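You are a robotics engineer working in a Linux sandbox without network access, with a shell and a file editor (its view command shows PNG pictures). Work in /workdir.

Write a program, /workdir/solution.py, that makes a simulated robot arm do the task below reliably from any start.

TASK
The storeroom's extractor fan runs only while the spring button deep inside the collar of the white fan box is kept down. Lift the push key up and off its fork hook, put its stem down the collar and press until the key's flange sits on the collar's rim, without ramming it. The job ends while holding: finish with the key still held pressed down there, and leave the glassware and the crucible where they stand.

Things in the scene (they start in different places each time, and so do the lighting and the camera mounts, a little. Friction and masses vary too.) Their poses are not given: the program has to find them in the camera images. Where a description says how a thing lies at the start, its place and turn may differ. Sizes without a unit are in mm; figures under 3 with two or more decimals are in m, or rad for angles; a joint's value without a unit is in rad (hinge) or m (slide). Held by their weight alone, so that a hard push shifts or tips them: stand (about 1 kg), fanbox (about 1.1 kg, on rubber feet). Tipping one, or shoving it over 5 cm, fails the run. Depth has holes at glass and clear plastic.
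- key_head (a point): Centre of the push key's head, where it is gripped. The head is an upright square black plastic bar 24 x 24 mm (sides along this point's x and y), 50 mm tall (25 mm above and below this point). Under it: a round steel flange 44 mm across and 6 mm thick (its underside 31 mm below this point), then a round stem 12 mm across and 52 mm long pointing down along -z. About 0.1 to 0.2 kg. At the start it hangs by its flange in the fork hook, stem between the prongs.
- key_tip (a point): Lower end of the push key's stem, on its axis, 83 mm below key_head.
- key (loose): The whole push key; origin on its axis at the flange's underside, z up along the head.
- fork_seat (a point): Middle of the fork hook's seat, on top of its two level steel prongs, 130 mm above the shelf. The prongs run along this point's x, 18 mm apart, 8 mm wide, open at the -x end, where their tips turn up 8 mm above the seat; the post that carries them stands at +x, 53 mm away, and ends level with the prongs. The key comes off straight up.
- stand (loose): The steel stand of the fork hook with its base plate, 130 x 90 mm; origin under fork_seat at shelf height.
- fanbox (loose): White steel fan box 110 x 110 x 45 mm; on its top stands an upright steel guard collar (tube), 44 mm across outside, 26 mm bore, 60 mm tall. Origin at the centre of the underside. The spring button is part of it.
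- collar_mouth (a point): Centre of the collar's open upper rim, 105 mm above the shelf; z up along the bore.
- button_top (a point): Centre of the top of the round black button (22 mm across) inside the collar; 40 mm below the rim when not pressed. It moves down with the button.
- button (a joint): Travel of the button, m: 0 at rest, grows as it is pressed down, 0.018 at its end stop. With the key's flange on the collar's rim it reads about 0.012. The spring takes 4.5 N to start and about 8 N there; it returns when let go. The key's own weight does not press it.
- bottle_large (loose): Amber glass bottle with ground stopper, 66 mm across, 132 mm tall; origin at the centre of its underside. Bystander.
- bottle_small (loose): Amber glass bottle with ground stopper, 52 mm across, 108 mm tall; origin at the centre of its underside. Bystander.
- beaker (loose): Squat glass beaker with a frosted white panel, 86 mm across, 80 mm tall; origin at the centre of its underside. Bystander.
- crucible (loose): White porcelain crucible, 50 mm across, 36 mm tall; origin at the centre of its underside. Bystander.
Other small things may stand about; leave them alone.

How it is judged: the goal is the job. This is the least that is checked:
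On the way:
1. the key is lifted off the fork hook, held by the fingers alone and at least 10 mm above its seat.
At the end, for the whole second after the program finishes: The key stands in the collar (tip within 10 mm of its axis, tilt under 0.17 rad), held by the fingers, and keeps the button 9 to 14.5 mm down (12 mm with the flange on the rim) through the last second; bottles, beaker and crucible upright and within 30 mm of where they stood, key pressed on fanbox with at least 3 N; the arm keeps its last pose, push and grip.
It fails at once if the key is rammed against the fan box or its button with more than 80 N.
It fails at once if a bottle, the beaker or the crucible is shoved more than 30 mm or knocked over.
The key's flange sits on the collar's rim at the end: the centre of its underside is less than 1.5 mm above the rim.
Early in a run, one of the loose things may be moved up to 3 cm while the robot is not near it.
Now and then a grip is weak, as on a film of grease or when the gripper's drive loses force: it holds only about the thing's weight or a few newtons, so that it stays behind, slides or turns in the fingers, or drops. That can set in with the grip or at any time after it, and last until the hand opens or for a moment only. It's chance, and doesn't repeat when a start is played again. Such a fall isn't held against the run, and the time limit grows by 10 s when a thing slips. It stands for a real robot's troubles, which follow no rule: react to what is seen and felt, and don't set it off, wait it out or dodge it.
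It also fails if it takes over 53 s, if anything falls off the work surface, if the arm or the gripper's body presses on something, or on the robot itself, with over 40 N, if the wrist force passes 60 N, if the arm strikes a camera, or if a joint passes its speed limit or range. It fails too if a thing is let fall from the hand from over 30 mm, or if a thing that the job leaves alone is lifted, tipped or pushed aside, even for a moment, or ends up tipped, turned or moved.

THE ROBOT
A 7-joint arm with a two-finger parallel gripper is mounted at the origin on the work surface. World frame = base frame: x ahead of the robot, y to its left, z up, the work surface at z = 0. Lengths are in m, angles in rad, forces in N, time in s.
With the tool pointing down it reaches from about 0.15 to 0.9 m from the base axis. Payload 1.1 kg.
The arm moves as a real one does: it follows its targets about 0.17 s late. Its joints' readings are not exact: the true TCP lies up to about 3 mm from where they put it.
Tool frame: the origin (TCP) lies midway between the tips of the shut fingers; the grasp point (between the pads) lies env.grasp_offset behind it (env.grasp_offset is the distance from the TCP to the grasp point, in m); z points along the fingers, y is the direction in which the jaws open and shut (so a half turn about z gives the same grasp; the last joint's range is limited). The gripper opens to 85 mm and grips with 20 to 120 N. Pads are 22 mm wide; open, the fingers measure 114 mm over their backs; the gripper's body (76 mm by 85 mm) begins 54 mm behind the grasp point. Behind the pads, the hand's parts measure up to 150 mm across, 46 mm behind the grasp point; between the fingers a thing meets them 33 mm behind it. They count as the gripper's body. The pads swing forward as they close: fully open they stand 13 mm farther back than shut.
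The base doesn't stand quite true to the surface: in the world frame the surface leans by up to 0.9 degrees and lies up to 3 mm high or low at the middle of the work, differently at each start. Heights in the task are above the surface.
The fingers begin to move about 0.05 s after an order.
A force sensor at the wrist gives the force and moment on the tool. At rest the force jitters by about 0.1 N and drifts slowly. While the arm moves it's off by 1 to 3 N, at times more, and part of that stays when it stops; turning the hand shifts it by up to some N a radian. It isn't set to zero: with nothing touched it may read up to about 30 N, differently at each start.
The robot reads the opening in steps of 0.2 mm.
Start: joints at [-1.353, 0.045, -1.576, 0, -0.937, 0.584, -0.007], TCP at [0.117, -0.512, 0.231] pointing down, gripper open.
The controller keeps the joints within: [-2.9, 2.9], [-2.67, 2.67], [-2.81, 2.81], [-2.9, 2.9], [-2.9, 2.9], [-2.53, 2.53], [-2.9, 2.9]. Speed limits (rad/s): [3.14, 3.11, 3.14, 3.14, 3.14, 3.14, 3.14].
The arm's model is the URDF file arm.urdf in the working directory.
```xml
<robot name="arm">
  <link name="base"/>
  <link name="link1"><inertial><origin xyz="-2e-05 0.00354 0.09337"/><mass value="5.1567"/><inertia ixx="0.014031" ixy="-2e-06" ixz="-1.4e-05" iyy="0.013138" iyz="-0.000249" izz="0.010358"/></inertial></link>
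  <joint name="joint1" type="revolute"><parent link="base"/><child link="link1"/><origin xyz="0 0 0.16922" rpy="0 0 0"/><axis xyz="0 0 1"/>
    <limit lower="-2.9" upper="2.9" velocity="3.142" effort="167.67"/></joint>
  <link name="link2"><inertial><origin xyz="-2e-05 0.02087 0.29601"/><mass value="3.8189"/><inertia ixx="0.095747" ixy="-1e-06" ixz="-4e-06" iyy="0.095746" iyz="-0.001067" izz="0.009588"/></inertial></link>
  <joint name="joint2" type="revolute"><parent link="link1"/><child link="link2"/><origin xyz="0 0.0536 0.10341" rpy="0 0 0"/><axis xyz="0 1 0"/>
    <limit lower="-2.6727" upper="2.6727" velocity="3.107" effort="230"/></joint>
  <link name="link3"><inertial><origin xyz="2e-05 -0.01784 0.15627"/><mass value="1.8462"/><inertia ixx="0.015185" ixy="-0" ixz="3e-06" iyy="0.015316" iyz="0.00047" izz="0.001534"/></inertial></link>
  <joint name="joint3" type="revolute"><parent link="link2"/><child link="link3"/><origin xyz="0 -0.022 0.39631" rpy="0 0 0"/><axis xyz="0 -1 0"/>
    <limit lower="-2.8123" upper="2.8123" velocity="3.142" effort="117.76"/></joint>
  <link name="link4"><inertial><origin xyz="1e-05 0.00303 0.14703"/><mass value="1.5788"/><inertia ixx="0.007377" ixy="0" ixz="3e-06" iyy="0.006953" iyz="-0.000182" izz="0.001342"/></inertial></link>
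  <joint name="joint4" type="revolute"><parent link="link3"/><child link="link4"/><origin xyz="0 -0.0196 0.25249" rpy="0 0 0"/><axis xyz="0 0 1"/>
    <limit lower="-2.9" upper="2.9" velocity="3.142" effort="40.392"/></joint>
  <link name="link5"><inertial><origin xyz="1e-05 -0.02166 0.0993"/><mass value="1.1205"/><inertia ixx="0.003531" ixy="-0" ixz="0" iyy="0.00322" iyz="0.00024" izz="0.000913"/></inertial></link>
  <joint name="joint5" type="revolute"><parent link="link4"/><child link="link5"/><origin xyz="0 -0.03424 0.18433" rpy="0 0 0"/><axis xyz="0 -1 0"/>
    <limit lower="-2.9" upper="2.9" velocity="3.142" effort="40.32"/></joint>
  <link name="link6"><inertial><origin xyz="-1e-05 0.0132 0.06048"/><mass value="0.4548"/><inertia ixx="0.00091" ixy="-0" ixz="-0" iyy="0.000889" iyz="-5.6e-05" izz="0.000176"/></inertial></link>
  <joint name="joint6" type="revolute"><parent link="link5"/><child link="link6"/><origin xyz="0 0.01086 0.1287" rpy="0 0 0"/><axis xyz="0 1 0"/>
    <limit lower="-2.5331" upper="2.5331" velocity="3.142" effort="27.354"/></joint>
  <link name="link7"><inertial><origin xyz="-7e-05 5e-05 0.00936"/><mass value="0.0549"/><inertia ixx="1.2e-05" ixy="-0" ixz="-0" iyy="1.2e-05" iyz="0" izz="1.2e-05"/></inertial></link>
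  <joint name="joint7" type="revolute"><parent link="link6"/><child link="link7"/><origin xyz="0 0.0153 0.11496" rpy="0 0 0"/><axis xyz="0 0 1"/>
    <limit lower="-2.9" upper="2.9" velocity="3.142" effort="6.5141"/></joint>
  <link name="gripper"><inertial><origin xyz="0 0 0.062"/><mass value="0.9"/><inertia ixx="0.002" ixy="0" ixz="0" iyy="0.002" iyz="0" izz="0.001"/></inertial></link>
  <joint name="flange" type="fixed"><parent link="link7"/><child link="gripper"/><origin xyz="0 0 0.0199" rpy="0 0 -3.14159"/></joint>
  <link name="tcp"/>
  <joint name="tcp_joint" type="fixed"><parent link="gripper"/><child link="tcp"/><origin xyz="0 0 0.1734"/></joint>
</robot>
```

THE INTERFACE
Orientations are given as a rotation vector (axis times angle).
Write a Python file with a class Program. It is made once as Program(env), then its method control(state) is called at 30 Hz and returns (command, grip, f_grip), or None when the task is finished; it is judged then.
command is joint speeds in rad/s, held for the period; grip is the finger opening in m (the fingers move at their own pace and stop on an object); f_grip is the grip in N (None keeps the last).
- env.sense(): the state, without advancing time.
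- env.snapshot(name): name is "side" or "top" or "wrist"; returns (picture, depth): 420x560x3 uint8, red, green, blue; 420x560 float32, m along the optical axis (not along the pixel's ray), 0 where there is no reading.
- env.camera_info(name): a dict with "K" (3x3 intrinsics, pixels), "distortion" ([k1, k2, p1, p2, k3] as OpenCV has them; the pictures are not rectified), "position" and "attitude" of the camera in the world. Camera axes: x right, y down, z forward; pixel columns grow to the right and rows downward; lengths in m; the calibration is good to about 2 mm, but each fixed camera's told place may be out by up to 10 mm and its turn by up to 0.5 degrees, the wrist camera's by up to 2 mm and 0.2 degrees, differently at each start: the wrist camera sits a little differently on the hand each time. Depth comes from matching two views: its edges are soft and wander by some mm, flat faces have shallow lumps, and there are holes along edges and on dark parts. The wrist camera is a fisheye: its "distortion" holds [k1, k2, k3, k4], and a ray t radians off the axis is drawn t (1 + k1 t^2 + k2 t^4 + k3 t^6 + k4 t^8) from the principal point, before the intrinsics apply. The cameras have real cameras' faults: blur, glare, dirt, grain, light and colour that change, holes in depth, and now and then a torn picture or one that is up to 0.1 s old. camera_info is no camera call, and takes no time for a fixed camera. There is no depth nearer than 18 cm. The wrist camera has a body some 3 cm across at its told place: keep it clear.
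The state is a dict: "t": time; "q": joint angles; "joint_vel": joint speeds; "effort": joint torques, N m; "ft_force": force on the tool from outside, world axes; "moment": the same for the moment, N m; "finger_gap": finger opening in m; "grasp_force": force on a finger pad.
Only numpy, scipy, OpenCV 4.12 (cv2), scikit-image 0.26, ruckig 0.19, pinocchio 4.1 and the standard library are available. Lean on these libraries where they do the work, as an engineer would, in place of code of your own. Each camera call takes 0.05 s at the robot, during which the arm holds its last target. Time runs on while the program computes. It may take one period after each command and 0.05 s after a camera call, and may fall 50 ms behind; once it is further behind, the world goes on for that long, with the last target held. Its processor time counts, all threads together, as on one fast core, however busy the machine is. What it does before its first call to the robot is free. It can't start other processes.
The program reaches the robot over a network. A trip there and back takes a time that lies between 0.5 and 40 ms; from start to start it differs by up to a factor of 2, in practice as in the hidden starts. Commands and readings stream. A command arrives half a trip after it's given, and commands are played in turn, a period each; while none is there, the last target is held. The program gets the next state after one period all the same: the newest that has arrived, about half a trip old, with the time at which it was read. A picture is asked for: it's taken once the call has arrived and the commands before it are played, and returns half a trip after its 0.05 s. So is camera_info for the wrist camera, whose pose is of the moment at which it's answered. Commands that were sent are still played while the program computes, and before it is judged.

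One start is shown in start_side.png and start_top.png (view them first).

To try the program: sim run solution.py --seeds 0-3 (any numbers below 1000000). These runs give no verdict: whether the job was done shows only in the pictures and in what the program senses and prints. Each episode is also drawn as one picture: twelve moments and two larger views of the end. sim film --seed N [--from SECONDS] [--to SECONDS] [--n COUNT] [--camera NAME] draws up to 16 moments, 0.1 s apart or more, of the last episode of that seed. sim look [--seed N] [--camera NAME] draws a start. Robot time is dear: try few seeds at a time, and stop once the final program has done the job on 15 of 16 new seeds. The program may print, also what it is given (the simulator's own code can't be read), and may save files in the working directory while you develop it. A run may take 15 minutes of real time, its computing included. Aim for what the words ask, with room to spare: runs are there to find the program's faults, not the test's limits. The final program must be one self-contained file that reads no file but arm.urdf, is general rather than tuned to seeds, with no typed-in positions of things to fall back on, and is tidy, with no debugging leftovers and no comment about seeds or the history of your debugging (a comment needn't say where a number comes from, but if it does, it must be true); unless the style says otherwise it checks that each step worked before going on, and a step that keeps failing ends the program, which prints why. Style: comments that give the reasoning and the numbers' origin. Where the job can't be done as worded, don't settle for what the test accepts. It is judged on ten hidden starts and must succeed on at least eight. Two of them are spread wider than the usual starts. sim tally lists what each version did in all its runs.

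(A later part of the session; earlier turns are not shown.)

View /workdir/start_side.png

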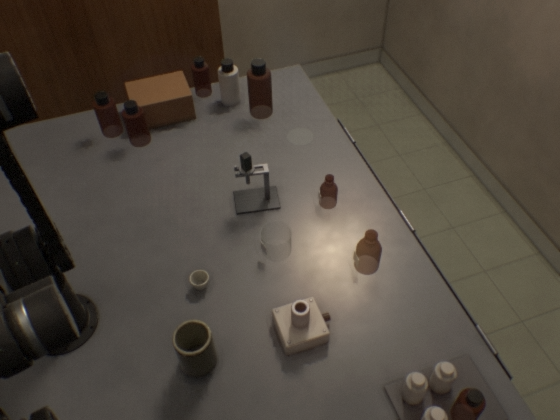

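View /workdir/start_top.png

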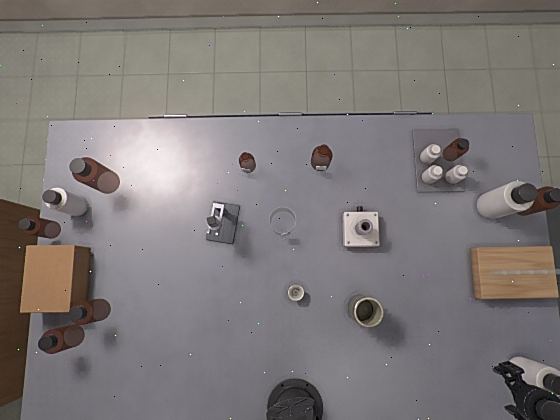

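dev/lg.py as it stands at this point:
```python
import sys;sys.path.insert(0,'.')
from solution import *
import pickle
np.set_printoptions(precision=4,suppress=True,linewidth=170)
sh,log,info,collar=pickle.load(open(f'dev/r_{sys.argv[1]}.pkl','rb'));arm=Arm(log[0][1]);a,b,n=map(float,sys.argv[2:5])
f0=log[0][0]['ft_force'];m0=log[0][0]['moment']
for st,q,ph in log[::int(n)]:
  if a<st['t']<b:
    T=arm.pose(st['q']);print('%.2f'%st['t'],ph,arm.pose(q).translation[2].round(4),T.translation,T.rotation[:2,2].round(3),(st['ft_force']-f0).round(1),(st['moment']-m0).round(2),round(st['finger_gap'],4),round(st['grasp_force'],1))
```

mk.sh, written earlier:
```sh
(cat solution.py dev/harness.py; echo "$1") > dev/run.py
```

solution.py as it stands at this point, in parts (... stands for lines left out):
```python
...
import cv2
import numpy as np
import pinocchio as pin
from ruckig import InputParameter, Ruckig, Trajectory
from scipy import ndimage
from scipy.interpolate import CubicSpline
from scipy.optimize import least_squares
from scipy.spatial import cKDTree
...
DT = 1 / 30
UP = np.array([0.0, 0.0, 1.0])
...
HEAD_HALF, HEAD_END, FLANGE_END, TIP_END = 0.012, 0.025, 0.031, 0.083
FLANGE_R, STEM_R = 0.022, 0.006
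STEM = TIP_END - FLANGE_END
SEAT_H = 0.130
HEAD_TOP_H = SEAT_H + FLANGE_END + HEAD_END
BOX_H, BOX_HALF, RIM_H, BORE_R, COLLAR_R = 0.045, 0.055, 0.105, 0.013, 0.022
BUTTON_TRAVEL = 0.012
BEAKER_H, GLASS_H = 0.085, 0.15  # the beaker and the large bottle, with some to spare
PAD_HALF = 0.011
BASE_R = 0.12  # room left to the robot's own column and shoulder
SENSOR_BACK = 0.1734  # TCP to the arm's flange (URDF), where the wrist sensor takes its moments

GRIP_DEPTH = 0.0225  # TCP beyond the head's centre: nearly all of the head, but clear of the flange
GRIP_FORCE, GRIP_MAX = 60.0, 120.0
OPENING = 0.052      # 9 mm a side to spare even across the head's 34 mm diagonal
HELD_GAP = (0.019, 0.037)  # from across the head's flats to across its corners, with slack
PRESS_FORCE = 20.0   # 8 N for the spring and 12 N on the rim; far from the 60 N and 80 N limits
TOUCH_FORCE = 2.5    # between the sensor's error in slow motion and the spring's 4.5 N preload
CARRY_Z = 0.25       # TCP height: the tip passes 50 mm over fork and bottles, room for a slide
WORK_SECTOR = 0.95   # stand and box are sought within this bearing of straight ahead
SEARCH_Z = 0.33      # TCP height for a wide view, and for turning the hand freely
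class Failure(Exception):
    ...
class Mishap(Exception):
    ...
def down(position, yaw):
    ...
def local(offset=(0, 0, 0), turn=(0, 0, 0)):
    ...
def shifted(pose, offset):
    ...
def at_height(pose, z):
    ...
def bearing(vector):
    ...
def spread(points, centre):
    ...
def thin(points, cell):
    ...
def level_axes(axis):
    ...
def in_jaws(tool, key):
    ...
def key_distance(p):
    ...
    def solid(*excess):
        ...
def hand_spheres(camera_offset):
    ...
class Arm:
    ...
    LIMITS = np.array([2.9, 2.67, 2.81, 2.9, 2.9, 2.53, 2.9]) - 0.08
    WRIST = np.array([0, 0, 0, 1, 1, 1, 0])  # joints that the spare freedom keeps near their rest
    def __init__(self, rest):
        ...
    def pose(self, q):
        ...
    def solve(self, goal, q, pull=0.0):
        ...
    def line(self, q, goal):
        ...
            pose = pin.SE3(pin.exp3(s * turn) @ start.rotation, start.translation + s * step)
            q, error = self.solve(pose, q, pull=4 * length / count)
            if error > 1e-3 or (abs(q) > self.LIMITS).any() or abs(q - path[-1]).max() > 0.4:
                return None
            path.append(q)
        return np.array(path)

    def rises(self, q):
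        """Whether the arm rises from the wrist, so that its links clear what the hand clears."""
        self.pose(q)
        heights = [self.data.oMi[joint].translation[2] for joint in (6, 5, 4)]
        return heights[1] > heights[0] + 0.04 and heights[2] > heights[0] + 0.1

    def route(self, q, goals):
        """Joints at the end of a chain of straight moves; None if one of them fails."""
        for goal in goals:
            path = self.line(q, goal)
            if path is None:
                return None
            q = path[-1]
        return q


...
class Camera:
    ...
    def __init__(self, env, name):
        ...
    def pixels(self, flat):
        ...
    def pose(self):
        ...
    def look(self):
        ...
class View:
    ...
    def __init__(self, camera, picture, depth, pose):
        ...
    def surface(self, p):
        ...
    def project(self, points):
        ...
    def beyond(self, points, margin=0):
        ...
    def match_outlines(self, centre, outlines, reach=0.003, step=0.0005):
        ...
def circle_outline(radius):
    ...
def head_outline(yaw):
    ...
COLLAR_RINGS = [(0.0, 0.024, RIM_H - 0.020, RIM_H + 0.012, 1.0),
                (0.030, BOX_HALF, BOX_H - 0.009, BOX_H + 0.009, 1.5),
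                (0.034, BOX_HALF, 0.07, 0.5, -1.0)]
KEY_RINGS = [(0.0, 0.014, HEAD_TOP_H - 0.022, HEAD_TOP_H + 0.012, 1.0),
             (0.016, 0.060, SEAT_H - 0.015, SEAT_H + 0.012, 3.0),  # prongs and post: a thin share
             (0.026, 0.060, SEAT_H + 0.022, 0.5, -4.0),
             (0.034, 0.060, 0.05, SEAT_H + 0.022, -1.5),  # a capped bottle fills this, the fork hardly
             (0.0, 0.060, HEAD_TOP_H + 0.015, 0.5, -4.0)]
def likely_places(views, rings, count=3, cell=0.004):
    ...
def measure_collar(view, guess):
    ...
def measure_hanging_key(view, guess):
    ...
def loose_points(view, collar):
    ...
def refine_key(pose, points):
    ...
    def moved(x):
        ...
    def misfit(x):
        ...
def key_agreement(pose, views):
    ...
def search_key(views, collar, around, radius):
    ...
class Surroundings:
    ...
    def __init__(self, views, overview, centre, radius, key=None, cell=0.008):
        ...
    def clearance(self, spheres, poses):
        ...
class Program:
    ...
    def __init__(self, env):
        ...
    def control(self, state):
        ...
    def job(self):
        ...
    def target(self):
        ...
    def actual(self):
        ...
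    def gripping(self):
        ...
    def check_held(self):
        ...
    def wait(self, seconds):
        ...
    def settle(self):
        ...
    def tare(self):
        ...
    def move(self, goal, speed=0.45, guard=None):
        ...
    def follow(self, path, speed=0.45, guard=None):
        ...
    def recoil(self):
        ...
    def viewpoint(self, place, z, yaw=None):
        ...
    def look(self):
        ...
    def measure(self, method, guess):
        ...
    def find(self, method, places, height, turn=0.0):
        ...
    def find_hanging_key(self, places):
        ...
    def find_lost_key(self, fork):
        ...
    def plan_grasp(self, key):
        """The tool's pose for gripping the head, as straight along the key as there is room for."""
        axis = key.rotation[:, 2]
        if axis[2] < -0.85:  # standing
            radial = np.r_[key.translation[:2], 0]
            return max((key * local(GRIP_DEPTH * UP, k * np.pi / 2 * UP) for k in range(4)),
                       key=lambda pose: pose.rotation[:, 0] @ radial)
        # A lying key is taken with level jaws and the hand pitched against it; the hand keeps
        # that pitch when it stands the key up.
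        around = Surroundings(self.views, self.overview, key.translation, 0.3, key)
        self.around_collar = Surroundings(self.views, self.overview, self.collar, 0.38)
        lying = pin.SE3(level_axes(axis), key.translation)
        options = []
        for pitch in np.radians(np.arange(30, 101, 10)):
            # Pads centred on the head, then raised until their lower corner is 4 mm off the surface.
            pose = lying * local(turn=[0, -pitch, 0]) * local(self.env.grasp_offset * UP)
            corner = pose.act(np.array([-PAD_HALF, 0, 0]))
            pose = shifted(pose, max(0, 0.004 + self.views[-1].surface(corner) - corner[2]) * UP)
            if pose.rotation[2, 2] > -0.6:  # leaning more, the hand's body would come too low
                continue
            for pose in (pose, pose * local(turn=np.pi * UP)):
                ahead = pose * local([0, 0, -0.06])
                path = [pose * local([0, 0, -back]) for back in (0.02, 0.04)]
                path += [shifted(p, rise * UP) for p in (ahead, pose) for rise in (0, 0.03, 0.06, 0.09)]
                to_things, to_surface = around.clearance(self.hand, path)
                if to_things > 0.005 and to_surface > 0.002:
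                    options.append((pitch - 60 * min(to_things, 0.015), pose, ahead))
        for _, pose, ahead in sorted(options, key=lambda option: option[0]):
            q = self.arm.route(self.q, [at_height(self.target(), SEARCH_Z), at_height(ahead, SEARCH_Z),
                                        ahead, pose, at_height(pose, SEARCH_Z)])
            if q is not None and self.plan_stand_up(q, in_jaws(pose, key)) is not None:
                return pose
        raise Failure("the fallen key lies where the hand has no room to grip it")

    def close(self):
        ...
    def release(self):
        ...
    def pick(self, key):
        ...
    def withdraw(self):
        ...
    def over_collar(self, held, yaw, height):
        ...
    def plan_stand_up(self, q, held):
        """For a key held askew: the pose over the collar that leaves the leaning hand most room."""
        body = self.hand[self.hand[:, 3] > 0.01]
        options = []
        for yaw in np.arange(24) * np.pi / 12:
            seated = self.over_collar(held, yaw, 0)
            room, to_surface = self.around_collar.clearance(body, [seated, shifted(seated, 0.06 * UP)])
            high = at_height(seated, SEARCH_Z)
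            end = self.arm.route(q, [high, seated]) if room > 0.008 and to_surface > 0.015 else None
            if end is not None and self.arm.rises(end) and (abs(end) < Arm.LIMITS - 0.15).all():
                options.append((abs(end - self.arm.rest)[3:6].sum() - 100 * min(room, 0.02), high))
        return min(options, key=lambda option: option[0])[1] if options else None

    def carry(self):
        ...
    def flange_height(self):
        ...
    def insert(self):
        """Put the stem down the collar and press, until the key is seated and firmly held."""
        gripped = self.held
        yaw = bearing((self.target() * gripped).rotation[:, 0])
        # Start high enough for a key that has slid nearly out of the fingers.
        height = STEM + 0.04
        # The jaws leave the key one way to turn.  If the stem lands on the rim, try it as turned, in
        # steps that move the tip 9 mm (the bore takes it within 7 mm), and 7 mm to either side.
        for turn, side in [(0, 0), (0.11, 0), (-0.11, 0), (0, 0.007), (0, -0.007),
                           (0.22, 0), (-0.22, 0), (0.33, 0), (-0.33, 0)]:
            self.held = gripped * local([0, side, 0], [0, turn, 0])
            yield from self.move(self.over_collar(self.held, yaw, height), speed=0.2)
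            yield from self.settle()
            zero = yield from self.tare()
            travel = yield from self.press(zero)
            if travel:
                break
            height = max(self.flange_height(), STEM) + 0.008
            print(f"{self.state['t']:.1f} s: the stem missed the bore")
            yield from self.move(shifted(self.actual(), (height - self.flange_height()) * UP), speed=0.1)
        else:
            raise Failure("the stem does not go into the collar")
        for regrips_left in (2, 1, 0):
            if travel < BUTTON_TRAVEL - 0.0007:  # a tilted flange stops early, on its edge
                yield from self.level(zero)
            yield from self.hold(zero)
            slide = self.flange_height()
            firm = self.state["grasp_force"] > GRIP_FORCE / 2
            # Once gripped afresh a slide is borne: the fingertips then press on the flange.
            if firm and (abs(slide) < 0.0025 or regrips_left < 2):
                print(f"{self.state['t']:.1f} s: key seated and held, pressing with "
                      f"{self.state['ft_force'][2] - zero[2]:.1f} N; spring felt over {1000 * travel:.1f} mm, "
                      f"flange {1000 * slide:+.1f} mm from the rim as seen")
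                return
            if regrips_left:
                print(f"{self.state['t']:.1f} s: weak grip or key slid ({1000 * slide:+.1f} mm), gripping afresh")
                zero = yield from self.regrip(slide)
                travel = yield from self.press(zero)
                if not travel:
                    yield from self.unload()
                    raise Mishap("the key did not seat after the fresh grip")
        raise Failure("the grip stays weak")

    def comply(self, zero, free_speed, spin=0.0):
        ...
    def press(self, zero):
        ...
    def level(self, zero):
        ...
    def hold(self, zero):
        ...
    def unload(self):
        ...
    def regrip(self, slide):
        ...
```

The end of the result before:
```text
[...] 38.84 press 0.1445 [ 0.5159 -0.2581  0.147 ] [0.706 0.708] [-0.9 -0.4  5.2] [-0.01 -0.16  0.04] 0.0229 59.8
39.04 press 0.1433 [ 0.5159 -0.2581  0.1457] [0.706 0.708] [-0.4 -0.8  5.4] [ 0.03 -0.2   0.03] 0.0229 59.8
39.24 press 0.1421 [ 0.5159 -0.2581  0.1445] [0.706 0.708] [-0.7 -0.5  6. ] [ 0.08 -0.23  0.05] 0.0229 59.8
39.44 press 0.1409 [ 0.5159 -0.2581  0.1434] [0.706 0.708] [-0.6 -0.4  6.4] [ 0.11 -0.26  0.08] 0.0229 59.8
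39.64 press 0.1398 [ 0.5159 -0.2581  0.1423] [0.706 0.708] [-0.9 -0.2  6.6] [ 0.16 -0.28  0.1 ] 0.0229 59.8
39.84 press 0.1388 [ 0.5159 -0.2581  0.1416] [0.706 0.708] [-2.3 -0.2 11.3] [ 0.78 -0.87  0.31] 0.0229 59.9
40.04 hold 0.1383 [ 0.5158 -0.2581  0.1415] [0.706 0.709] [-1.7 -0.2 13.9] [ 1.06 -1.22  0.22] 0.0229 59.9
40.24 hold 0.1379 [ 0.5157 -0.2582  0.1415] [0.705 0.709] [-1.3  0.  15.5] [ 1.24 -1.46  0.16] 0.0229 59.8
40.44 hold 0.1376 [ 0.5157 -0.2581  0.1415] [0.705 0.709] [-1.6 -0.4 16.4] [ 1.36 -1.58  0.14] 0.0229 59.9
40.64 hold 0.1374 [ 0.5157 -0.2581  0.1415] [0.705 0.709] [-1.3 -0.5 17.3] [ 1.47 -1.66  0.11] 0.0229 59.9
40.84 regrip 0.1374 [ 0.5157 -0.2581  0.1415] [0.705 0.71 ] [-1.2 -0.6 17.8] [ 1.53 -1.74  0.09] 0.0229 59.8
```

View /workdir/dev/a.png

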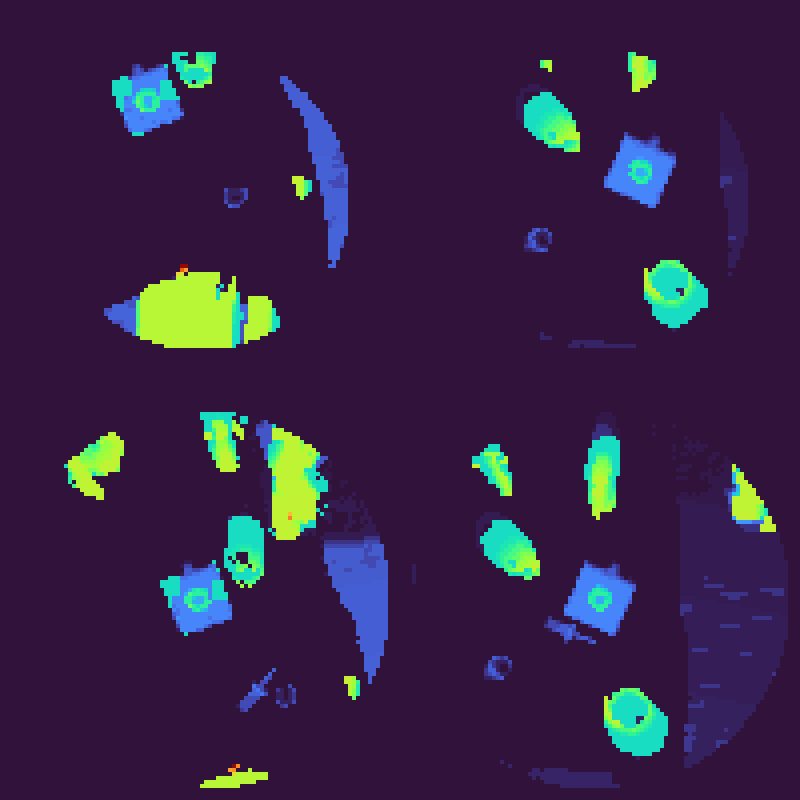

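```bash
cd /workdir; python3 - <<'E'
s=open('solution.py').read()
a=s.index("    def rises(");b=s.index("    def route(")
s=s[:a]+'''    def forearm(self, q):
        """Spheres (x, y, z, radius) in the world that cover the links from joint 4 to joint 6."""
        self.pose(q)
        a, b, c = (self.data.oMi[joint].translation for joint in (4, 5, 6))
        return np.array([[*p, 0.075] for p in (a, (a + b) / 2, b, (b + c) / 2, c)])

'''+s[b:]
s=s.replace("""            if end is not None and self.arm.rises(end) and (abs(end) < Arm.LIMITS - 0.15).all():
""","""            if (end is not None and (abs(end) < Arm.LIMITS - 0.15).all()
                    and min(self.around_collar.clearance(self.arm.forearm(end), [local()])) > 0.01):
""")
s=s.replace("self.collar, 0.38)","self.collar, 0.55, cell=0.01)").replace("BASE_R = 0.12","BASE_R = 0.10")
open('solution.py','w').write(s)
E
sed -i 's/ij=((c.*astype(int);/ij=np.clip((c[:,:2]-c0[:2]+.403)\/.008,0,99).astype(int);/' dev/plan.py
python3 dev/plan.py 17738048 17754729 17749187 17555365| grep -v '^      '; python3 dev/lost.py 17754729 17749187
sh dev/mk.sh "INJECT=lambda s:s.phase=='press' and s.flange_height()<.045"; sim run dev/run.py --seeds 27,28
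sh dev/mk.sh "INJECT=lambda s:s.phase=='carry' and s.state['t']>s.t0+.25; INJ_T=.05; INJ_GAP=.025"; sim run dev/run.py --seeds 29,30
```

View /workdir/dev/a.png

```text
17738048 [ 0.2323 -0.0146  0.0156] 0.8 tool z [ 0.1445 -0.1133 -0.983 ] x [ 0.7735 -0.6067  0.1836] held [-0.0014 -0.     -0.011 ] [0.     1.5708 0.    ] 0.22088074684143066
    [ 0.14 -0.83 -2.68 -0.14 -0.77  0.39  0.86] [0.4304 0.0866 0.102 ] [-0.9659 -0.2588 -0.    ] [ 0.23  1.14 -0.86 -0.07 -1.32  1.39 -0.07]
17754729 [ 0.3599 -0.2168  0.0171] 0.7961800104657248 tool z [-0.0342 -0.1782 -0.9834] x [-0.1852 -0.9658  0.1814] held [-0.0013  0.     -0.0116] [0.     1.5708 0.    ] 0.19053292274475098
    [-0.39 -0.   -2.16 -0.22 -0.68  0.28  1.5 ] [ 0.5082 -0.2656  0.1037] [ 0.9659  0.2588 -0.    ] [-1.29  0.56 -2.21  1.59 -0.95  0.61  0.37]
17749187 [ 0.3909 -0.0762  0.019 ] 0.8022040562913907 tool z [ 0.0114  0.1817 -0.9833] x [-0.0614 -0.9814 -0.1821] held [ 0.0015  0.     -0.0107] [ 0.     -1.5708  0.    ] 0.2106020450592041
    [-0.37  0.01 -2.13  0.2  -0.73  0.34  1.16] [ 0.4839 -0.1396  0.1069] [ 0.7071  0.7071 -0.    ] [-1.15  0.6  -2.05  1.24 -0.94  0.8  -2.67]
17555365 [0.2909 0.0026 0.0202] 0.7882683759424347 tool z [ 0.3179  0.1151 -0.9411] x [0.8849 0.3204 0.3381] held [-0.003  -0.     -0.0104] [0.     1.3963 0.    ] 0.2244555950164795
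    [-0.27 -0.8  -2.69  0.24 -0.67  0.3  -0.72] [ 0.4839 -0.1391  0.1073] [-0.9513  0.2549 -0.1736] [-0.27  1.19 -0.64 -0.03 -1.27  1.45 -0.03]
17754729 [ 0.3604 -0.2167  0.0171] [-0.1821 -0.9654  0.1867] 0.7017825832846288 h 0.016248630766339013
seed 27: ran (29.13 s, 0.14 s of it while the program computed)
  peaks (forces smoothed over 0.04 s; joint_speed as a share of its limit): {'wrist_N': 29.88, 'joint_speed': 0.4}
  printed:
    7.0 pick (array([ 0.6664, -0.2378,  0.1587]), array([ 0.,  0., -1.]))
    12.1 carry 
    14.1 insert 
    15.6 press 
    inject 18.2
    20.5 level 
    20.6 hold 
    21.1 s: weak grip or key slid (+20.8 mm), gripping afresh
    21.1 regrip 
    24.4 press 
    26.4 level 
    26.6 hold 
    27.8 s: key seated and held, pressing with 20.2 N; spring felt over 11.3 mm, flange +1.4 mm from the rim as seen
    /workdir/dev/r_17828356.pkl
seed 28: ran (30.15 s, 0.13 s of it while the program computed)
  peaks (forces smoothed over 0.04 s; joint_speed as a share of its limit): {'wrist_N': 29.51, 'joint_speed': 0.38}
  printed:
    7.0 pick (array([0.5621, 0.3452, 0.1605]), array([ 0.,  0., -1.]))
    12.0 carry 
    14.4 insert 
    15.9 press 
    inject 18.4
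    21.0 level 
    21.5 hold 
    23.3 s: weak grip or key slid (+17.4 mm), gripping afresh
    23.3 regrip 
    26.3 press 
    28.1 hold 
    28.8 s: key seated and held, pressing with 22.0 N; spring felt over 11.4 mm, flange +1.3 mm from the rim as seen
    /workdir/dev/r_17828759.pkl
seed 27 drawn, picture: /workdir/pics/film_37_27.png
seed 28 drawn, picture: /workdir/pics/film_37_28.png
2 run
seed 29: ran (28.82 s, 0.15 s of it while the program computed)
  peaks (forces smoothed over 0.04 s; joint_speed as a share of its limit): {'wrist_N': 22.31, 'joint_speed': 0.34}
  printed:
    6.5 pick (array([0.4877, 0.3171, 0.1557]), array([ 0.,  0., -1.]))
    11.6 carry 
    inject 11.9
    14.2 insert 
    15.5 press 
    20.5 level 
    20.7 hold 
    21.3 s: weak grip or key slid (+18.9 mm), gripping afresh
    21.3 regrip 
    24.5 press 
    26.7 hold 
    27.5 s: key seated and held, pressing with 21.3 N; spring felt over 11.9 mm, flange +1.3 mm from the rim as seen
    /workdir/dev/r_17853456.pkl
seed 30: ran (28.48 s, 0.15 s of it while the program computed)
  peaks (forces smoothed over 0.04 s; joint_speed as a share of its limit): {'wrist_N': 22.67, 'joint_speed': 0.31}
  printed:
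    6.4 pick (array([0.4373, 0.1029, 0.1548]), array([ 0.,  0., -1.]))
    11.5 carry 
    inject 11.8
    13.3 insert 
    14.9 press 
    20.0 hold 
    20.8 s: weak grip or key slid (+18.9 mm), gripping afresh
    20.8 regrip 
    24.1 press 
    26.5 hold 
    27.2 s: key seated and held, pressing with 21.5 N; spring felt over 12.0 mm, flange +1.3 mm from the rim as seen
    /workdir/dev/r_17852361.pkl
seed 29 drawn, picture: /workdir/pics/film_39_29.png
seed 30 drawn, picture: /workdir/pics/film_39_30.png
2 run
Traceback (most recent call last):
  File "/workdir/dev/lost.py", line 19, in <module>
    S=Surroundings(V,key.translation,key);M=np.zeros((70,70));c=S.tree.data;ij=((c[:,:2]-key.translation[:2]+.203)/.006).astype(int);np.maximum.at(M,(69-ij[:,0],69-ij[:,1]),c[:,2])
TypeError: Surroundings.__init__() missing 1 required positional argument: 'radius'
```

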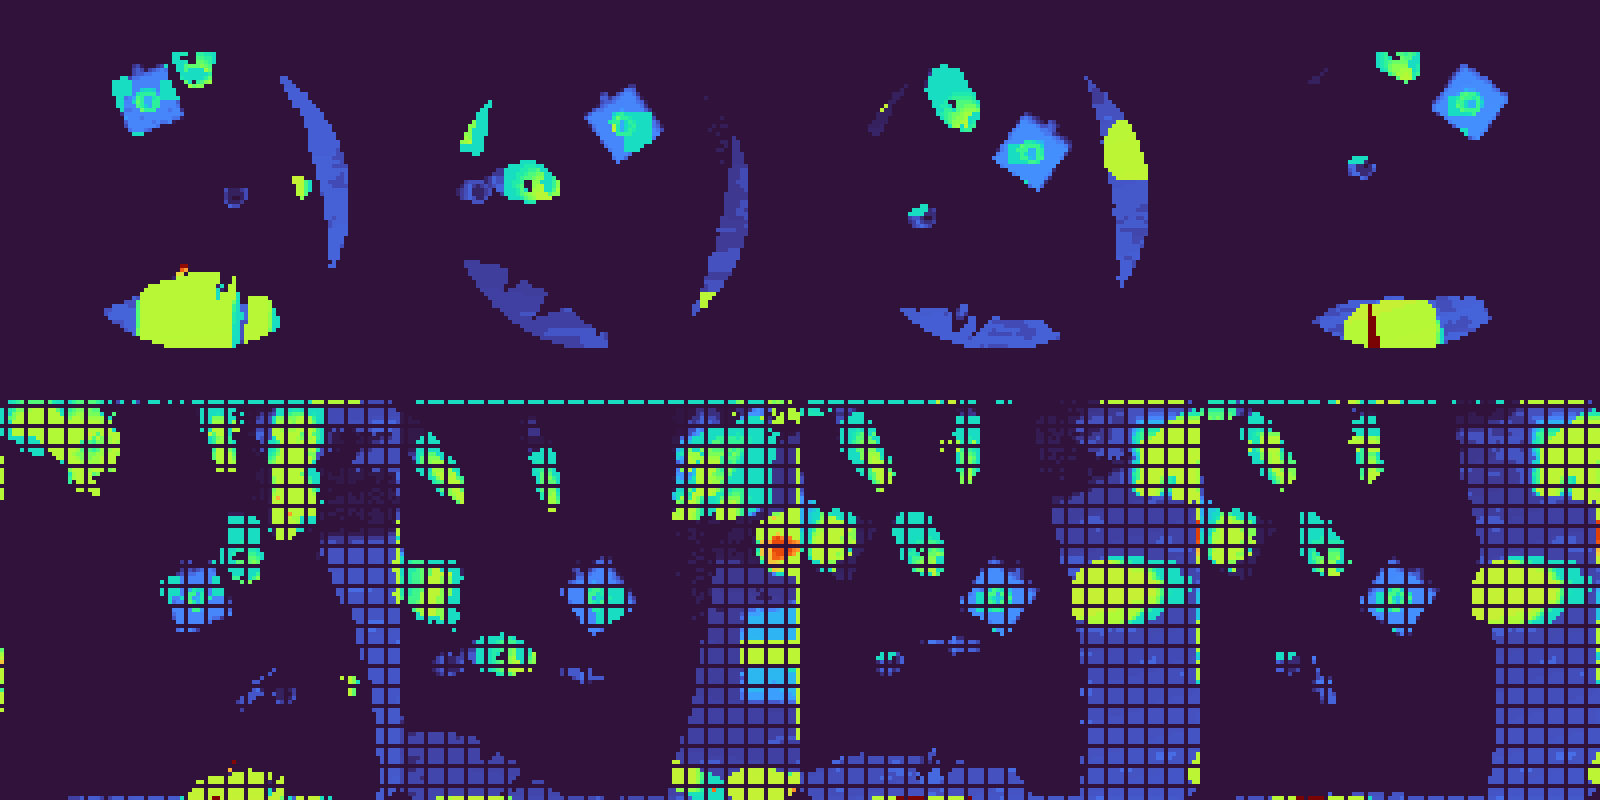

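```bash
cd /workdir; python3 - <<'E'
s=open('solution.py').read()
s=s.replace("""            # Once gripped afresh a slide is borne: the fingertips then press on the flange.
            if firm and (abs(slide) < 0.0025 or regrips_left < 2):
""","""            # A key pushed up between the pads, or hanging far out of them, is gripped afresh.  If it
            # is pushed up once more, that is borne: the fingertips then press on the flange.
            if firm and (-0.0025 < slide < 0.01 or regrips_left < 2):
""")
open('solution.py','w').write(s)
E
sh dev/mk.sh "INJECT=lambda s:s.phase=='press' and s.flange_height()<.062; INJ_T=1."; sim run dev/run.py --seeds 31,32 | grep -v drawn
sh dev/mk.sh "
_pg=_P.plan_grasp
_P.plan_grasp=lambda s,k:_pg(s,k)*local([0,0,-GRIP_DEPTH])*local(turn=[0,.2*np.sign(k.translation[1]),0])*local([0,0,.020])
in_jaws=lambda t,k:local([0,0,-.020])"; sim run dev/run.py --seeds 4,5 | grep -v drawn
```

```text
seed 31: ran (29.4 s, 0.17 s of it while the program computed)
  peaks (forces smoothed over 0.04 s; joint_speed as a share of its limit): {'wrist_N': 33.21, 'joint_speed': 0.39}
  printed:
    7.2 pick (array([ 0.5806, -0.1897,  0.1586]), array([ 0.,  0., -1.]))
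    12.3 carry 
    14.4 insert 
    15.8 press 
    inject 17.6
    20.4 level 
    20.5 hold 
    21.0 s: weak grip or key slid (+28.7 mm), gripping afresh
    21.0 regrip 
    24.4 press 
    26.3 level 
    27.6 hold 
    28.1 s: key seated and held, pressing with 19.2 N; spring felt over 10.1 mm, flange +2.3 mm from the rim as seen
    /workdir/dev/r_17903896.pkl
seed 32: ran (28.76 s, 0.16 s of it while the program computed)
  peaks (forces smoothed over 0.04 s; joint_speed as a share of its limit): {'wrist_N': 30.61, 'joint_speed': 0.44}
  printed:
    6.8 pick (array([ 0.5909, -0.1412,  0.1617]), array([ 0.,  0., -1.]))
    11.9 carry 
    13.8 insert 
    15.5 press 
    inject 17.2
    20.0 level 
    20.9 hold 
    21.4 s: weak grip or key slid (+27.6 mm), gripping afresh
    21.4 regrip 
    24.8 press 
    26.8 hold 
    27.4 s: key seated and held, pressing with 20.5 N; spring felt over 11.9 mm, flange +1.3 mm from the rim as seen
    /workdir/dev/r_17903110.pkl
2 run
seed 4: ran (28.98 s, 0.17 s of it while the program computed)
  peaks (forces smoothed over 0.04 s; joint_speed as a share of its limit): {'wrist_N': 26.16, 'joint_speed': 0.37}
  printed:
    6.8 pick (array([0.6872, 0.2023, 0.1601]), array([ 0.,  0., -1.]))
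    12.0 carry 
    14.4 insert 
    16.0 press 
    18.6 s: the stem missed the bore
    20.0 press 
    26.1 hold 
    27.7 s: key seated and held, pressing with 20.4 N; spring felt over 35.8 mm, flange +3.5 mm from the rim as seen
    /workdir/dev/r_17928888.pkl
seed 5: ran (27.24 s, 0.15 s of it while the program computed)
  peaks (forces smoothed over 0.04 s; joint_speed as a share of its limit): {'wrist_N': 30.48, 'joint_speed': 0.42}
  printed:
    6.7 pick (array([ 0.4072, -0.2541,  0.153 ]), array([ 0.,  0., -1.]))
    11.8 carry 
    13.9 insert 
    15.3 press 
    17.8 s: the stem missed the bore
    19.3 press 
    23.4 level 
    25.4 hold 
    25.9 s: key seated and held, pressing with 19.4 N; spring felt over 10.0 mm, flange +1.2 mm from the rim as seen
    /workdir/dev/r_17927149.pkl
2 run
```

```bash
cd /workdir; python3 dev/lg.py 17928888 17.5 28 6;python3 dev/lg.py 17927149 22 28 5; python3 dev/lg.py 17903896 24 29 5
cat > dev/m.py <<'E'
import cv2,glob,sys,numpy as np,os
I=[]
for s in sys.argv[1:]:
  f=max(glob.glob(f'pics/film_*_{s}.png'),key=os.path.getmtime);im=cv2.imread(f);c=cv2.resize(im[850:1000,200:380],None,fx=2.2,fy=2.2,interpolation=cv2.INTER_CUBIC);c=(255*(c/255)**.7).astype('u1');cv2.putText(c,s,(5,20),0,.7,(0,255,255),2);I.append(c)
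while len(I)%4:I.append(I[0]*0)
cv2.imwrite('dev/a.png',np.vstack([np.hstack(I[i:i+4]) for i in range(0,len(I),4)]))
E
python3 dev/m.py 4 5 31 32
```

View /workdir/dev/a.png

```text
17.67 press 0.1757 [ 0.5559 -0.2863  0.1806] [ 0.001 -0.001] [ 0.9  0.2 -1.2] [ 0.04 -0.01 -0.12] 0.0235 59.2
17.87 press 0.1717 [ 0.5559 -0.2863  0.1766] [ 0.001 -0.001] [ 0.5  0.1 -1. ] [ 0.03 -0.   -0.11] 0.0235 59.2
18.07 press 0.1677 [ 0.5559 -0.2862  0.1726] [ 0.001 -0.001] [ 0.6 -0.  -0.9] [ 0.04 -0.01 -0.11] 0.0235 59.2
18.27 press 0.1647 [ 0.5566 -0.2864  0.1696] [ 0.003 -0.002] [0.6 0.5 6.6] [ 0.2   0.07 -0.12] 0.0235 60.1
18.47 press 0.1658 [ 0.558  -0.2868  0.1692] [ 0.007 -0.003] [ 0.3  1.7 14.2] [ 0.38  0.27 -0.13] 0.0235 61.0
18.67 press 0.1714 [ 0.5584 -0.2869  0.1692] [ 0.008 -0.004] [ 0.2  1.5 13.4] [ 0.3   0.22 -0.14] 0.0235 61.1
18.87 press 0.1783 [ 0.5587 -0.287   0.1694] [ 0.008 -0.004] [0.3 0.5 2.8] [ 0.16  0.06 -0.12] 0.0235 60.1
19.07 press 0.1784 [ 0.558  -0.2866  0.1732] [ 0.005 -0.002] [ 0.4  0.1 -1.2] [ 0.04 -0.01 -0.11] 0.0235 59.5
19.27 press 0.1785 [ 0.5581 -0.2858  0.1807] [-0.011 -0.008] [ 0.3 -0.3 -1. ] [ 0.06 -0.02 -0.12] 0.0235 59.3
19.47 press 0.1785 [ 0.5561 -0.2864  0.1805] [-0.077 -0.026] [ 0.5  0.1 -1.4] [ 0.06 -0.11 -0.11] 0.0235 59.3
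19.67 press 0.1785 [ 0.5544 -0.2861  0.1789] [-0.101 -0.03 ] [ 0.6  0.1 -1. ] [ 0.07 -0.12 -0.11] 0.0235 59.3
19.87 press 0.1785 [ 0.5539 -0.2866  0.1794] [-0.104 -0.031] [ 0.4  0.1 -1.1] [ 0.08 -0.11 -0.11] 0.0235 59.3
20.07 press 0.1772 [ 0.5539 -0.2867  0.1795] [-0.104 -0.031] [ 0.4  0.1 -1.1] [ 0.07 -0.11 -0.12] 0.0235 59.3
20.27 press 0.1732 [ 0.5537 -0.2867  0.1787] [-0.105 -0.031] [ 0.8  0.1 -1.1] [ 0.06 -0.13 -0.12] 0.0235 59.3
20.47 press 0.1692 [ 0.554  -0.2869  0.1761] [-0.105 -0.031] [ 0.2  0.3 -0.6] [ 0.07 -0.12 -0.11] 0.0235 59.3
20.67 press 0.1652 [ 0.5537 -0.2867  0.1706] [-0.105 -0.031] [ 0.4  0.1 -0.9] [ 0.07 -0.12 -0.1 ] 0.0235 59.3
20.87 press 0.1612 [ 0.5537 -0.2867  0.1662] [-0.105 -0.031] [ 0.  -0.3 -0.8] [ 0.02  0.01 -0.11] 0.0235 59.2
21.07 press 0.1572 [ 0.5529 -0.2868  0.1621] [-0.107 -0.031] [-2.  -0.6  0.3] [-0.12  0.49 -0.12] 0.0235 59.4
21.27 press 0.154 [ 0.5523 -0.2868  0.1581] [-0.108 -0.031] [-4.6 -1.2  2.1] [-0.32  1.17 -0.12] 0.0235 59.6
21.47 press 0.1525 [ 0.5515 -0.2867  0.155 ] [-0.11  -0.031] [-5.5 -1.8  2.7] [-0.42  1.48 -0.12] 0.0235 59.7
21.67 press 0.151 [ 0.551  -0.2866  0.1533] [-0.111 -0.031] [-6.1 -1.8  3.1] [-0.46  1.58 -0.12] 0.0235 59.7
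21.87 press 0.1495 [ 0.5512 -0.2867  0.1519] [-0.109 -0.032] [-5.3 -1.5  2.3] [-0.39  1.34 -0.11] 0.0235 59.8
22.07 press 0.1481 [ 0.551  -0.2865  0.1504] [-0.109 -0.032] [-5.  -1.5  2.5] [-0.38  1.32 -0.12] 0.0235 59.8
22.27 press 0.1466 [ 0.5507 -0.2864  0.1489] [-0.109 -0.032] [-4.8 -1.5  2.2] [-0.37  1.31 -0.11] 0.0235 59.8
22.47 press 0.1451 [ 0.5505 -0.2863  0.1474] [-0.109 -0.032] [-5.2 -1.5  2.2] [-0.36  1.29 -0.12] 0.0235 59.8
22.67 press 0.1436 [ 0.5503 -0.2862  0.1459] [-0.109 -0.032] [-5.1 -1.6  2.2] [-0.37  1.3  -0.12] 0.0235 59.8
22.87 press 0.1421 [ 0.55   -0.286   0.1444] [-0.109 -0.032] [-5.2 -1.8  2.3] [-0.37  1.28 -0.11] 0.0235 59.8
23.07 press 0.1406 [ 0.5498 -0.2859  0.1429] [-0.109 -0.032] [-5.1 -1.8  2.2] [-0.36  1.27 -0.11] 0.0235 59.8
23.27 press 0.1391 [ 0.5496 -0.2858  0.1414] [-0.109 -0.032] [-5.2 -1.8  2.6] [-0.36  1.26 -0.11] 0.0235 59.8
23.47 press 0.1376 [ 0.5493 -0.2857  0.1399] [-0.109 -0.032] [-5.3 -1.8  2.3] [-0.37  1.24 -0.11] 0.0235 59.8
23.67 press 0.1361 [ 0.5491 -0.2855  0.1385] [-0.109 -0.032] [-5.4 -1.9  2.1] [-0.35  1.24 -0.12] 0.0235 59.8
23.87 press 0.1346 [ 0.5488 -0.2854  0.1369] [-0.109 -0.032] [-5.1 -1.8  2.3] [-0.34  1.23 -0.12] 0.0235 59.8
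24.07 press 0.1331 [ 0.5486 -0.2853  0.1355] [-0.109 -0.032] [-5.  -1.7  2.5] [-0.35  1.21 -0.11] 0.0235 59.8
24.27 press 0.1316 [ 0.5484 -0.2852  0.1339] [-0.109 -0.032] [-5.2 -1.8  2.1] [-0.36  1.21 -0.12] 0.0235 59.8
24.47 press 0.1301 [ 0.5481 -0.285   0.1325] [-0.109 -0.032] [-4.9 -1.7  2.1] [-0.33  1.19 -0.11] 0.0235 59.7
24.67 press 0.1286 [ 0.5479 -0.2849  0.1309] [-0.108 -0.032] [-5.1 -1.5  2.2] [-0.33  1.18 -0.12] 0.0235 59.7
24.87 press 0.1271 [ 0.5475 -0.285   0.1294] [-0.109 -0.032] [-5.4 -1.9  2.3] [-0.34  1.21 -0.12] 0.0235 59.7
25.07 press 0.1256 [ 0.547 -0.285  0.128] [-0.109 -0.031] [-5.6 -2.   2.3] [-0.37  1.29 -0.12] 0.0235 59.7
25.27 press 0.1241 [ 0.5465 -0.2849  0.1264] [-0.109 -0.031] [-5.8 -1.5  2.5] [-0.34  1.33 -0.11] 0.0235 59.7
25.47 press 0.1227 [ 0.546 -0.285  0.125] [-0.11  -0.032] [-6.3 -2.1  2.6] [-0.38  1.35 -0.12] 0.0235 59.7
25.67 press 0.1211 [ 0.5461 -0.2851  0.1235] [-0.108 -0.032] [-4.9 -1.7  2.2] [-0.31  1.13 -0.12] 0.0235 59.7
25.87 press 0.1199 [ 0.5459 -0.2852  0.1227] [-0.108 -0.032] [-5.6 -1.2  7.4] [-0.22  1.34 -0.13] 0.0235 60.2
26.07 press 0.1192 [ 0.5459 -0.2853  0.1224] [-0.108 -0.032] [-6.2 -0.7 12.8] [-0.11  1.55 -0.16] 0.0235 60.8
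26.27 hold 0.1189 [ 0.5458 -0.2854  0.1222] [-0.107 -0.032] [-6.5 -0.4 17.7] [-0.01  1.68 -0.16] 0.0235 61.3
26.47 hold 0.119 [ 0.5458 -0.2855  0.122 ] [-0.107 -0.032] [-6.6  0.1 21.1] [ 0.08  1.72 -0.18] 0.0235 61.7
26.67 hold 0.1193 [ 0.5457 -0.2857  0.1219] [-0.107 -0.033] [-6.2  0.6 23.8] [ 0.19  1.7  -0.19] 0.0235 62.0
26.87 hold 0.1198 [ 0.5457 -0.2857  0.1219] [-0.107 -0.033] [-5.8  1.  25.4] [ 0.27  1.62 -0.21] 0.0235 62.1
27.07 hold 0.1203 [ 0.5456 -0.2858  0.1219] [-0.106 -0.033] [-4.9  1.  22.8] [ 0.27  1.37 -0.2 ] 0.0235 62.0
27.27 hold 0.1205 [ 0.5456 -0.2858  0.1219] [-0.106 -0.033] [-3.9  1.  21. ] [ 0.26  1.15 -0.19] 0.0235 61.8
27.47 hold 0.1207 [ 0.5455 -0.2858  0.122 ] [-0.105 -0.033] [-3.4  0.8 19.9] [ 0.26  1.   -0.21] 0.0235 61.8
27.67 hold 0.1207 [ 0.5455 -0.2859  0.122 ] [-0.105 -0.033] [-3.   0.9 19.3] [ 0.23  0.92 -0.19] 0.0235 61.7
22.13 press 0.1202 [0.4937 0.1587 0.1227] [-0.095 -0.051] [-0.9 -0.   4.5] [0.07 0.15 0.52] 0.0233 59.2
22.30 press 0.1191 [0.4937 0.1586 0.1214] [-0.095 -0.051] [-0.7  0.2  5. ] [0.09 0.18 0.5 ] 0.0233 59.3
22.47 press 0.1181 [0.4937 0.1586 0.1202] [-0.095 -0.051] [-0.9 -0.   5.4] [0.1  0.2  0.51] 0.0233 59.3
22.63 press 0.1171 [0.4937 0.1587 0.1192] [-0.095 -0.051] [-1.1 -0.1  5.9] [0.11 0.21 0.51] 0.0233 59.3
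22.80 press 0.1161 [0.4937 0.1587 0.1182] [-0.095 -0.051] [-1.1  0.1  6.1] [0.14 0.25 0.52] 0.0233 59.4
22.97 press 0.1151 [0.4937 0.1587 0.1173] [-0.095 -0.051] [-1.2  0.1  6.2] [0.13 0.27 0.5 ] 0.0233 59.4
23.13 press 0.1142 [0.4937 0.1587 0.1164] [-0.095 -0.051] [-1.4  0.1  7. ] [0.14 0.29 0.51] 0.0233 59.5
23.30 press 0.1135 [0.4938 0.1587 0.1162] [-0.095 -0.051] [-2.1 -0.1 12.3] [0.03 0.62 0.51] 0.0233 60.2
23.47 level 0.1132 [0.4938 0.1587 0.1161] [-0.095 -0.051] [-2.3 -0.2 15.2] [-0.04  0.8   0.51] 0.0233 60.5
23.63 level 0.1131 [0.4939 0.1587 0.116 ] [-0.095 -0.051] [-2.9 -0.3 21.1] [-0.1   0.99  0.51] 0.0233 61.1
23.80 level 0.1138 [0.494  0.1587 0.1158] [-0.097 -0.052] [-3.7 -1.1 30.3] [-0.41  1.47  0.5 ] 0.0233 62.2
23.97 level 0.1145 [0.4943 0.1588 0.1158] [-0.101 -0.053] [-3.8 -0.3 26.5] [-0.2   1.43  0.49] 0.0233 61.9
24.13 level 0.1149 [0.4945 0.1589 0.1158] [-0.106 -0.056] [-3.4 -0.5 22.9] [-0.13  1.21  0.52] 0.0233 61.5
24.30 level 0.1151 [0.4946 0.1589 0.1157] [-0.11  -0.058] [-2.3 -0.1 20.6] [-0.06  0.94  0.52] 0.0233 61.3
24.47 level 0.1151 [0.4949 0.159  0.1157] [-0.114 -0.061] [-1.7  0.2 18.7] [0.01 0.78 0.52] 0.0233 61.1
24.63 level 0.115 [0.495  0.1591 0.1156] [-0.119 -0.063] [-1.3  0.2 18. ] [-0.    0.67  0.51] 0.0233 60.9
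24.80 level 0.115 [0.4953 0.1592 0.1155] [-0.124 -0.066] [-1.   0.3 17.9] [0.02 0.6  0.51] 0.0233 60.9
24.97 level 0.1149 [0.4954 0.1592 0.1154] [-0.129 -0.068] [-0.7  0.4 18. ] [0.03 0.52 0.5 ] 0.0233 60.9
25.13 level 0.1148 [0.4955 0.1592 0.1154] [-0.134 -0.071] [-0.6  0.1 18.2] [0.01 0.52 0.51] 0.0233 60.8
25.30 level 0.1147 [0.4956 0.1593 0.1153] [-0.139 -0.074] [-0.5  0.2 17.9] [0.03 0.52 0.51] 0.0233 60.8
25.47 hold 0.1146 [0.4956 0.1593 0.1152] [-0.144 -0.077] [-0.3  0.4 17.7] [0.03 0.51 0.51] 0.0233 60.8
25.63 hold 0.1146 [0.4957 0.1593 0.1151] [-0.147 -0.078] [-0.7  0.4 18.5] [0.03 0.59 0.52] 0.0233 60.9
25.80 hold 0.1145 [0.4957 0.1593 0.1151] [-0.148 -0.079] [-0.7  0.3 18.5] [0.04 0.58 0.52] 0.0233 60.9
24.15 regrip 0.1267 [0.5849 0.1909 0.1275] [0.004 0.002] [-0.5 -0.3  0.2] [-0.02  0.02 -0.13] 0.0287 0.0
24.32 regrip 0.1267 [0.585  0.191  0.1276] [0.004 0.002] [-0.4 -1.3  3. ] [-0.31 -0.02 -0.13] 0.0233 58.1
24.48 press 0.1254 [0.5851 0.1909 0.1276] [0.004 0.002] [-0.4 -1.3  2.9] [-0.31 -0.02 -0.13] 0.0233 58.1
24.65 press 0.1242 [0.585  0.1909 0.1267] [0.004 0.002] [-1.  -1.6  3.9] [-0.35  0.03 -0.13] 0.0233 58.1
24.82 press 0.123 [0.5849 0.1909 0.1254] [0.003 0.002] [-1.4 -1.9  4.4] [-0.33  0.07 -0.13] 0.0233 58.2
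24.98 press 0.1218 [0.5848 0.1909 0.1241] [0.003 0.002] [-1.4 -2.   4.9] [-0.32  0.16 -0.13] 0.0233 58.3
25.15 press 0.1207 [0.5847 0.1908 0.1229] [0.003 0.002] [-1.9 -2.2  5.2] [-0.35  0.23 -0.13] 0.0233 58.4
25.32 press 0.1196 [0.5846 0.1907 0.1219] [0.002 0.002] [-2.4 -2.3  5.9] [-0.4   0.28 -0.13] 0.0233 58.4
25.48 press 0.1186 [0.5844 0.1907 0.1208] [0.002 0.002] [-2.7 -2.4  6.4] [-0.43  0.32 -0.12] 0.0233 58.5
25.65 press 0.1176 [0.5843 0.1907 0.1198] [0.002 0.002] [-2.7 -2.7  6.9] [-0.46  0.37 -0.13] 0.0233 58.5
25.82 press 0.1166 [0.5842 0.1906 0.1189] [0.002 0.002] [-2.7 -2.9  7.3] [-0.52  0.38 -0.11] 0.0233 58.6
25.98 press 0.1156 [0.5841 0.1906 0.1179] [0.001 0.001] [-3.1 -3.1  7.3] [-0.54  0.43 -0.12] 0.0233 58.6
26.15 press 0.1149 [0.5841 0.1906 0.1176] [0.001 0.001] [-4.1 -3.7 11.8] [-0.61  0.58 -0.12] 0.0233 59.1
26.32 level 0.1145 [0.5841 0.1906 0.1174] [0.002 0.001] [-5.1 -4.2 15.4] [-0.66  0.73 -0.12] 0.0233 59.5
26.48 level 0.1143 [0.5841 0.1906 0.1174] [0.002 0.002] [-5.9 -4.6 19.4] [-0.71  0.86 -0.11] 0.0233 60.0
26.65 level 0.1149 [0.5842 0.1906 0.1171] [0.003 0.002] [-9.1 -4.8 32.7] [-0.65  1.38 -0.1 ] 0.0233 61.6
26.82 level 0.1157 [0.5841 0.1904 0.117 ] [0.007 0.004] [-8.4 -2.7 28.8] [-0.19  1.28 -0.07] 0.0233 61.2
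26.98 level 0.1162 [0.584  0.1903 0.117 ] [0.012 0.009] [-6.2 -2.2 24.2] [-0.17  0.92 -0.09] 0.0233 60.6
27.15 level 0.1163 [0.584  0.1903 0.1169] [0.017 0.013] [-5.  -1.9 21.5] [-0.16  0.7  -0.1 ] 0.0233 60.2
27.32 level 0.1164 [0.5838 0.1902 0.1168] [0.022 0.017] [-4.3 -2.  19.9] [-0.15  0.55 -0.1 ] 0.0233 60.1
27.48 level 0.1163 [0.5838 0.1902 0.1168] [0.026 0.021] [-4.  -1.9 19. ] [-0.17  0.49 -0.11] 0.0233 60.0
27.65 hold 0.1162 [0.5837 0.1901 0.1167] [0.03  0.026] [-3.8 -2.2 19. ] [-0.18  0.44 -0.1 ] 0.0233 60.0
27.82 hold 0.1161 [0.5836 0.19   0.1166] [0.033 0.028] [-3.5 -2.1 18.7] [-0.16  0.38 -0.11] 0.0233 60.0
27.98 hold 0.116 [0.5836 0.19   0.1165] [0.033 0.028] [-3.6 -2.3 19.4] [-0.18  0.4  -0.11] 0.0233 59.9
```

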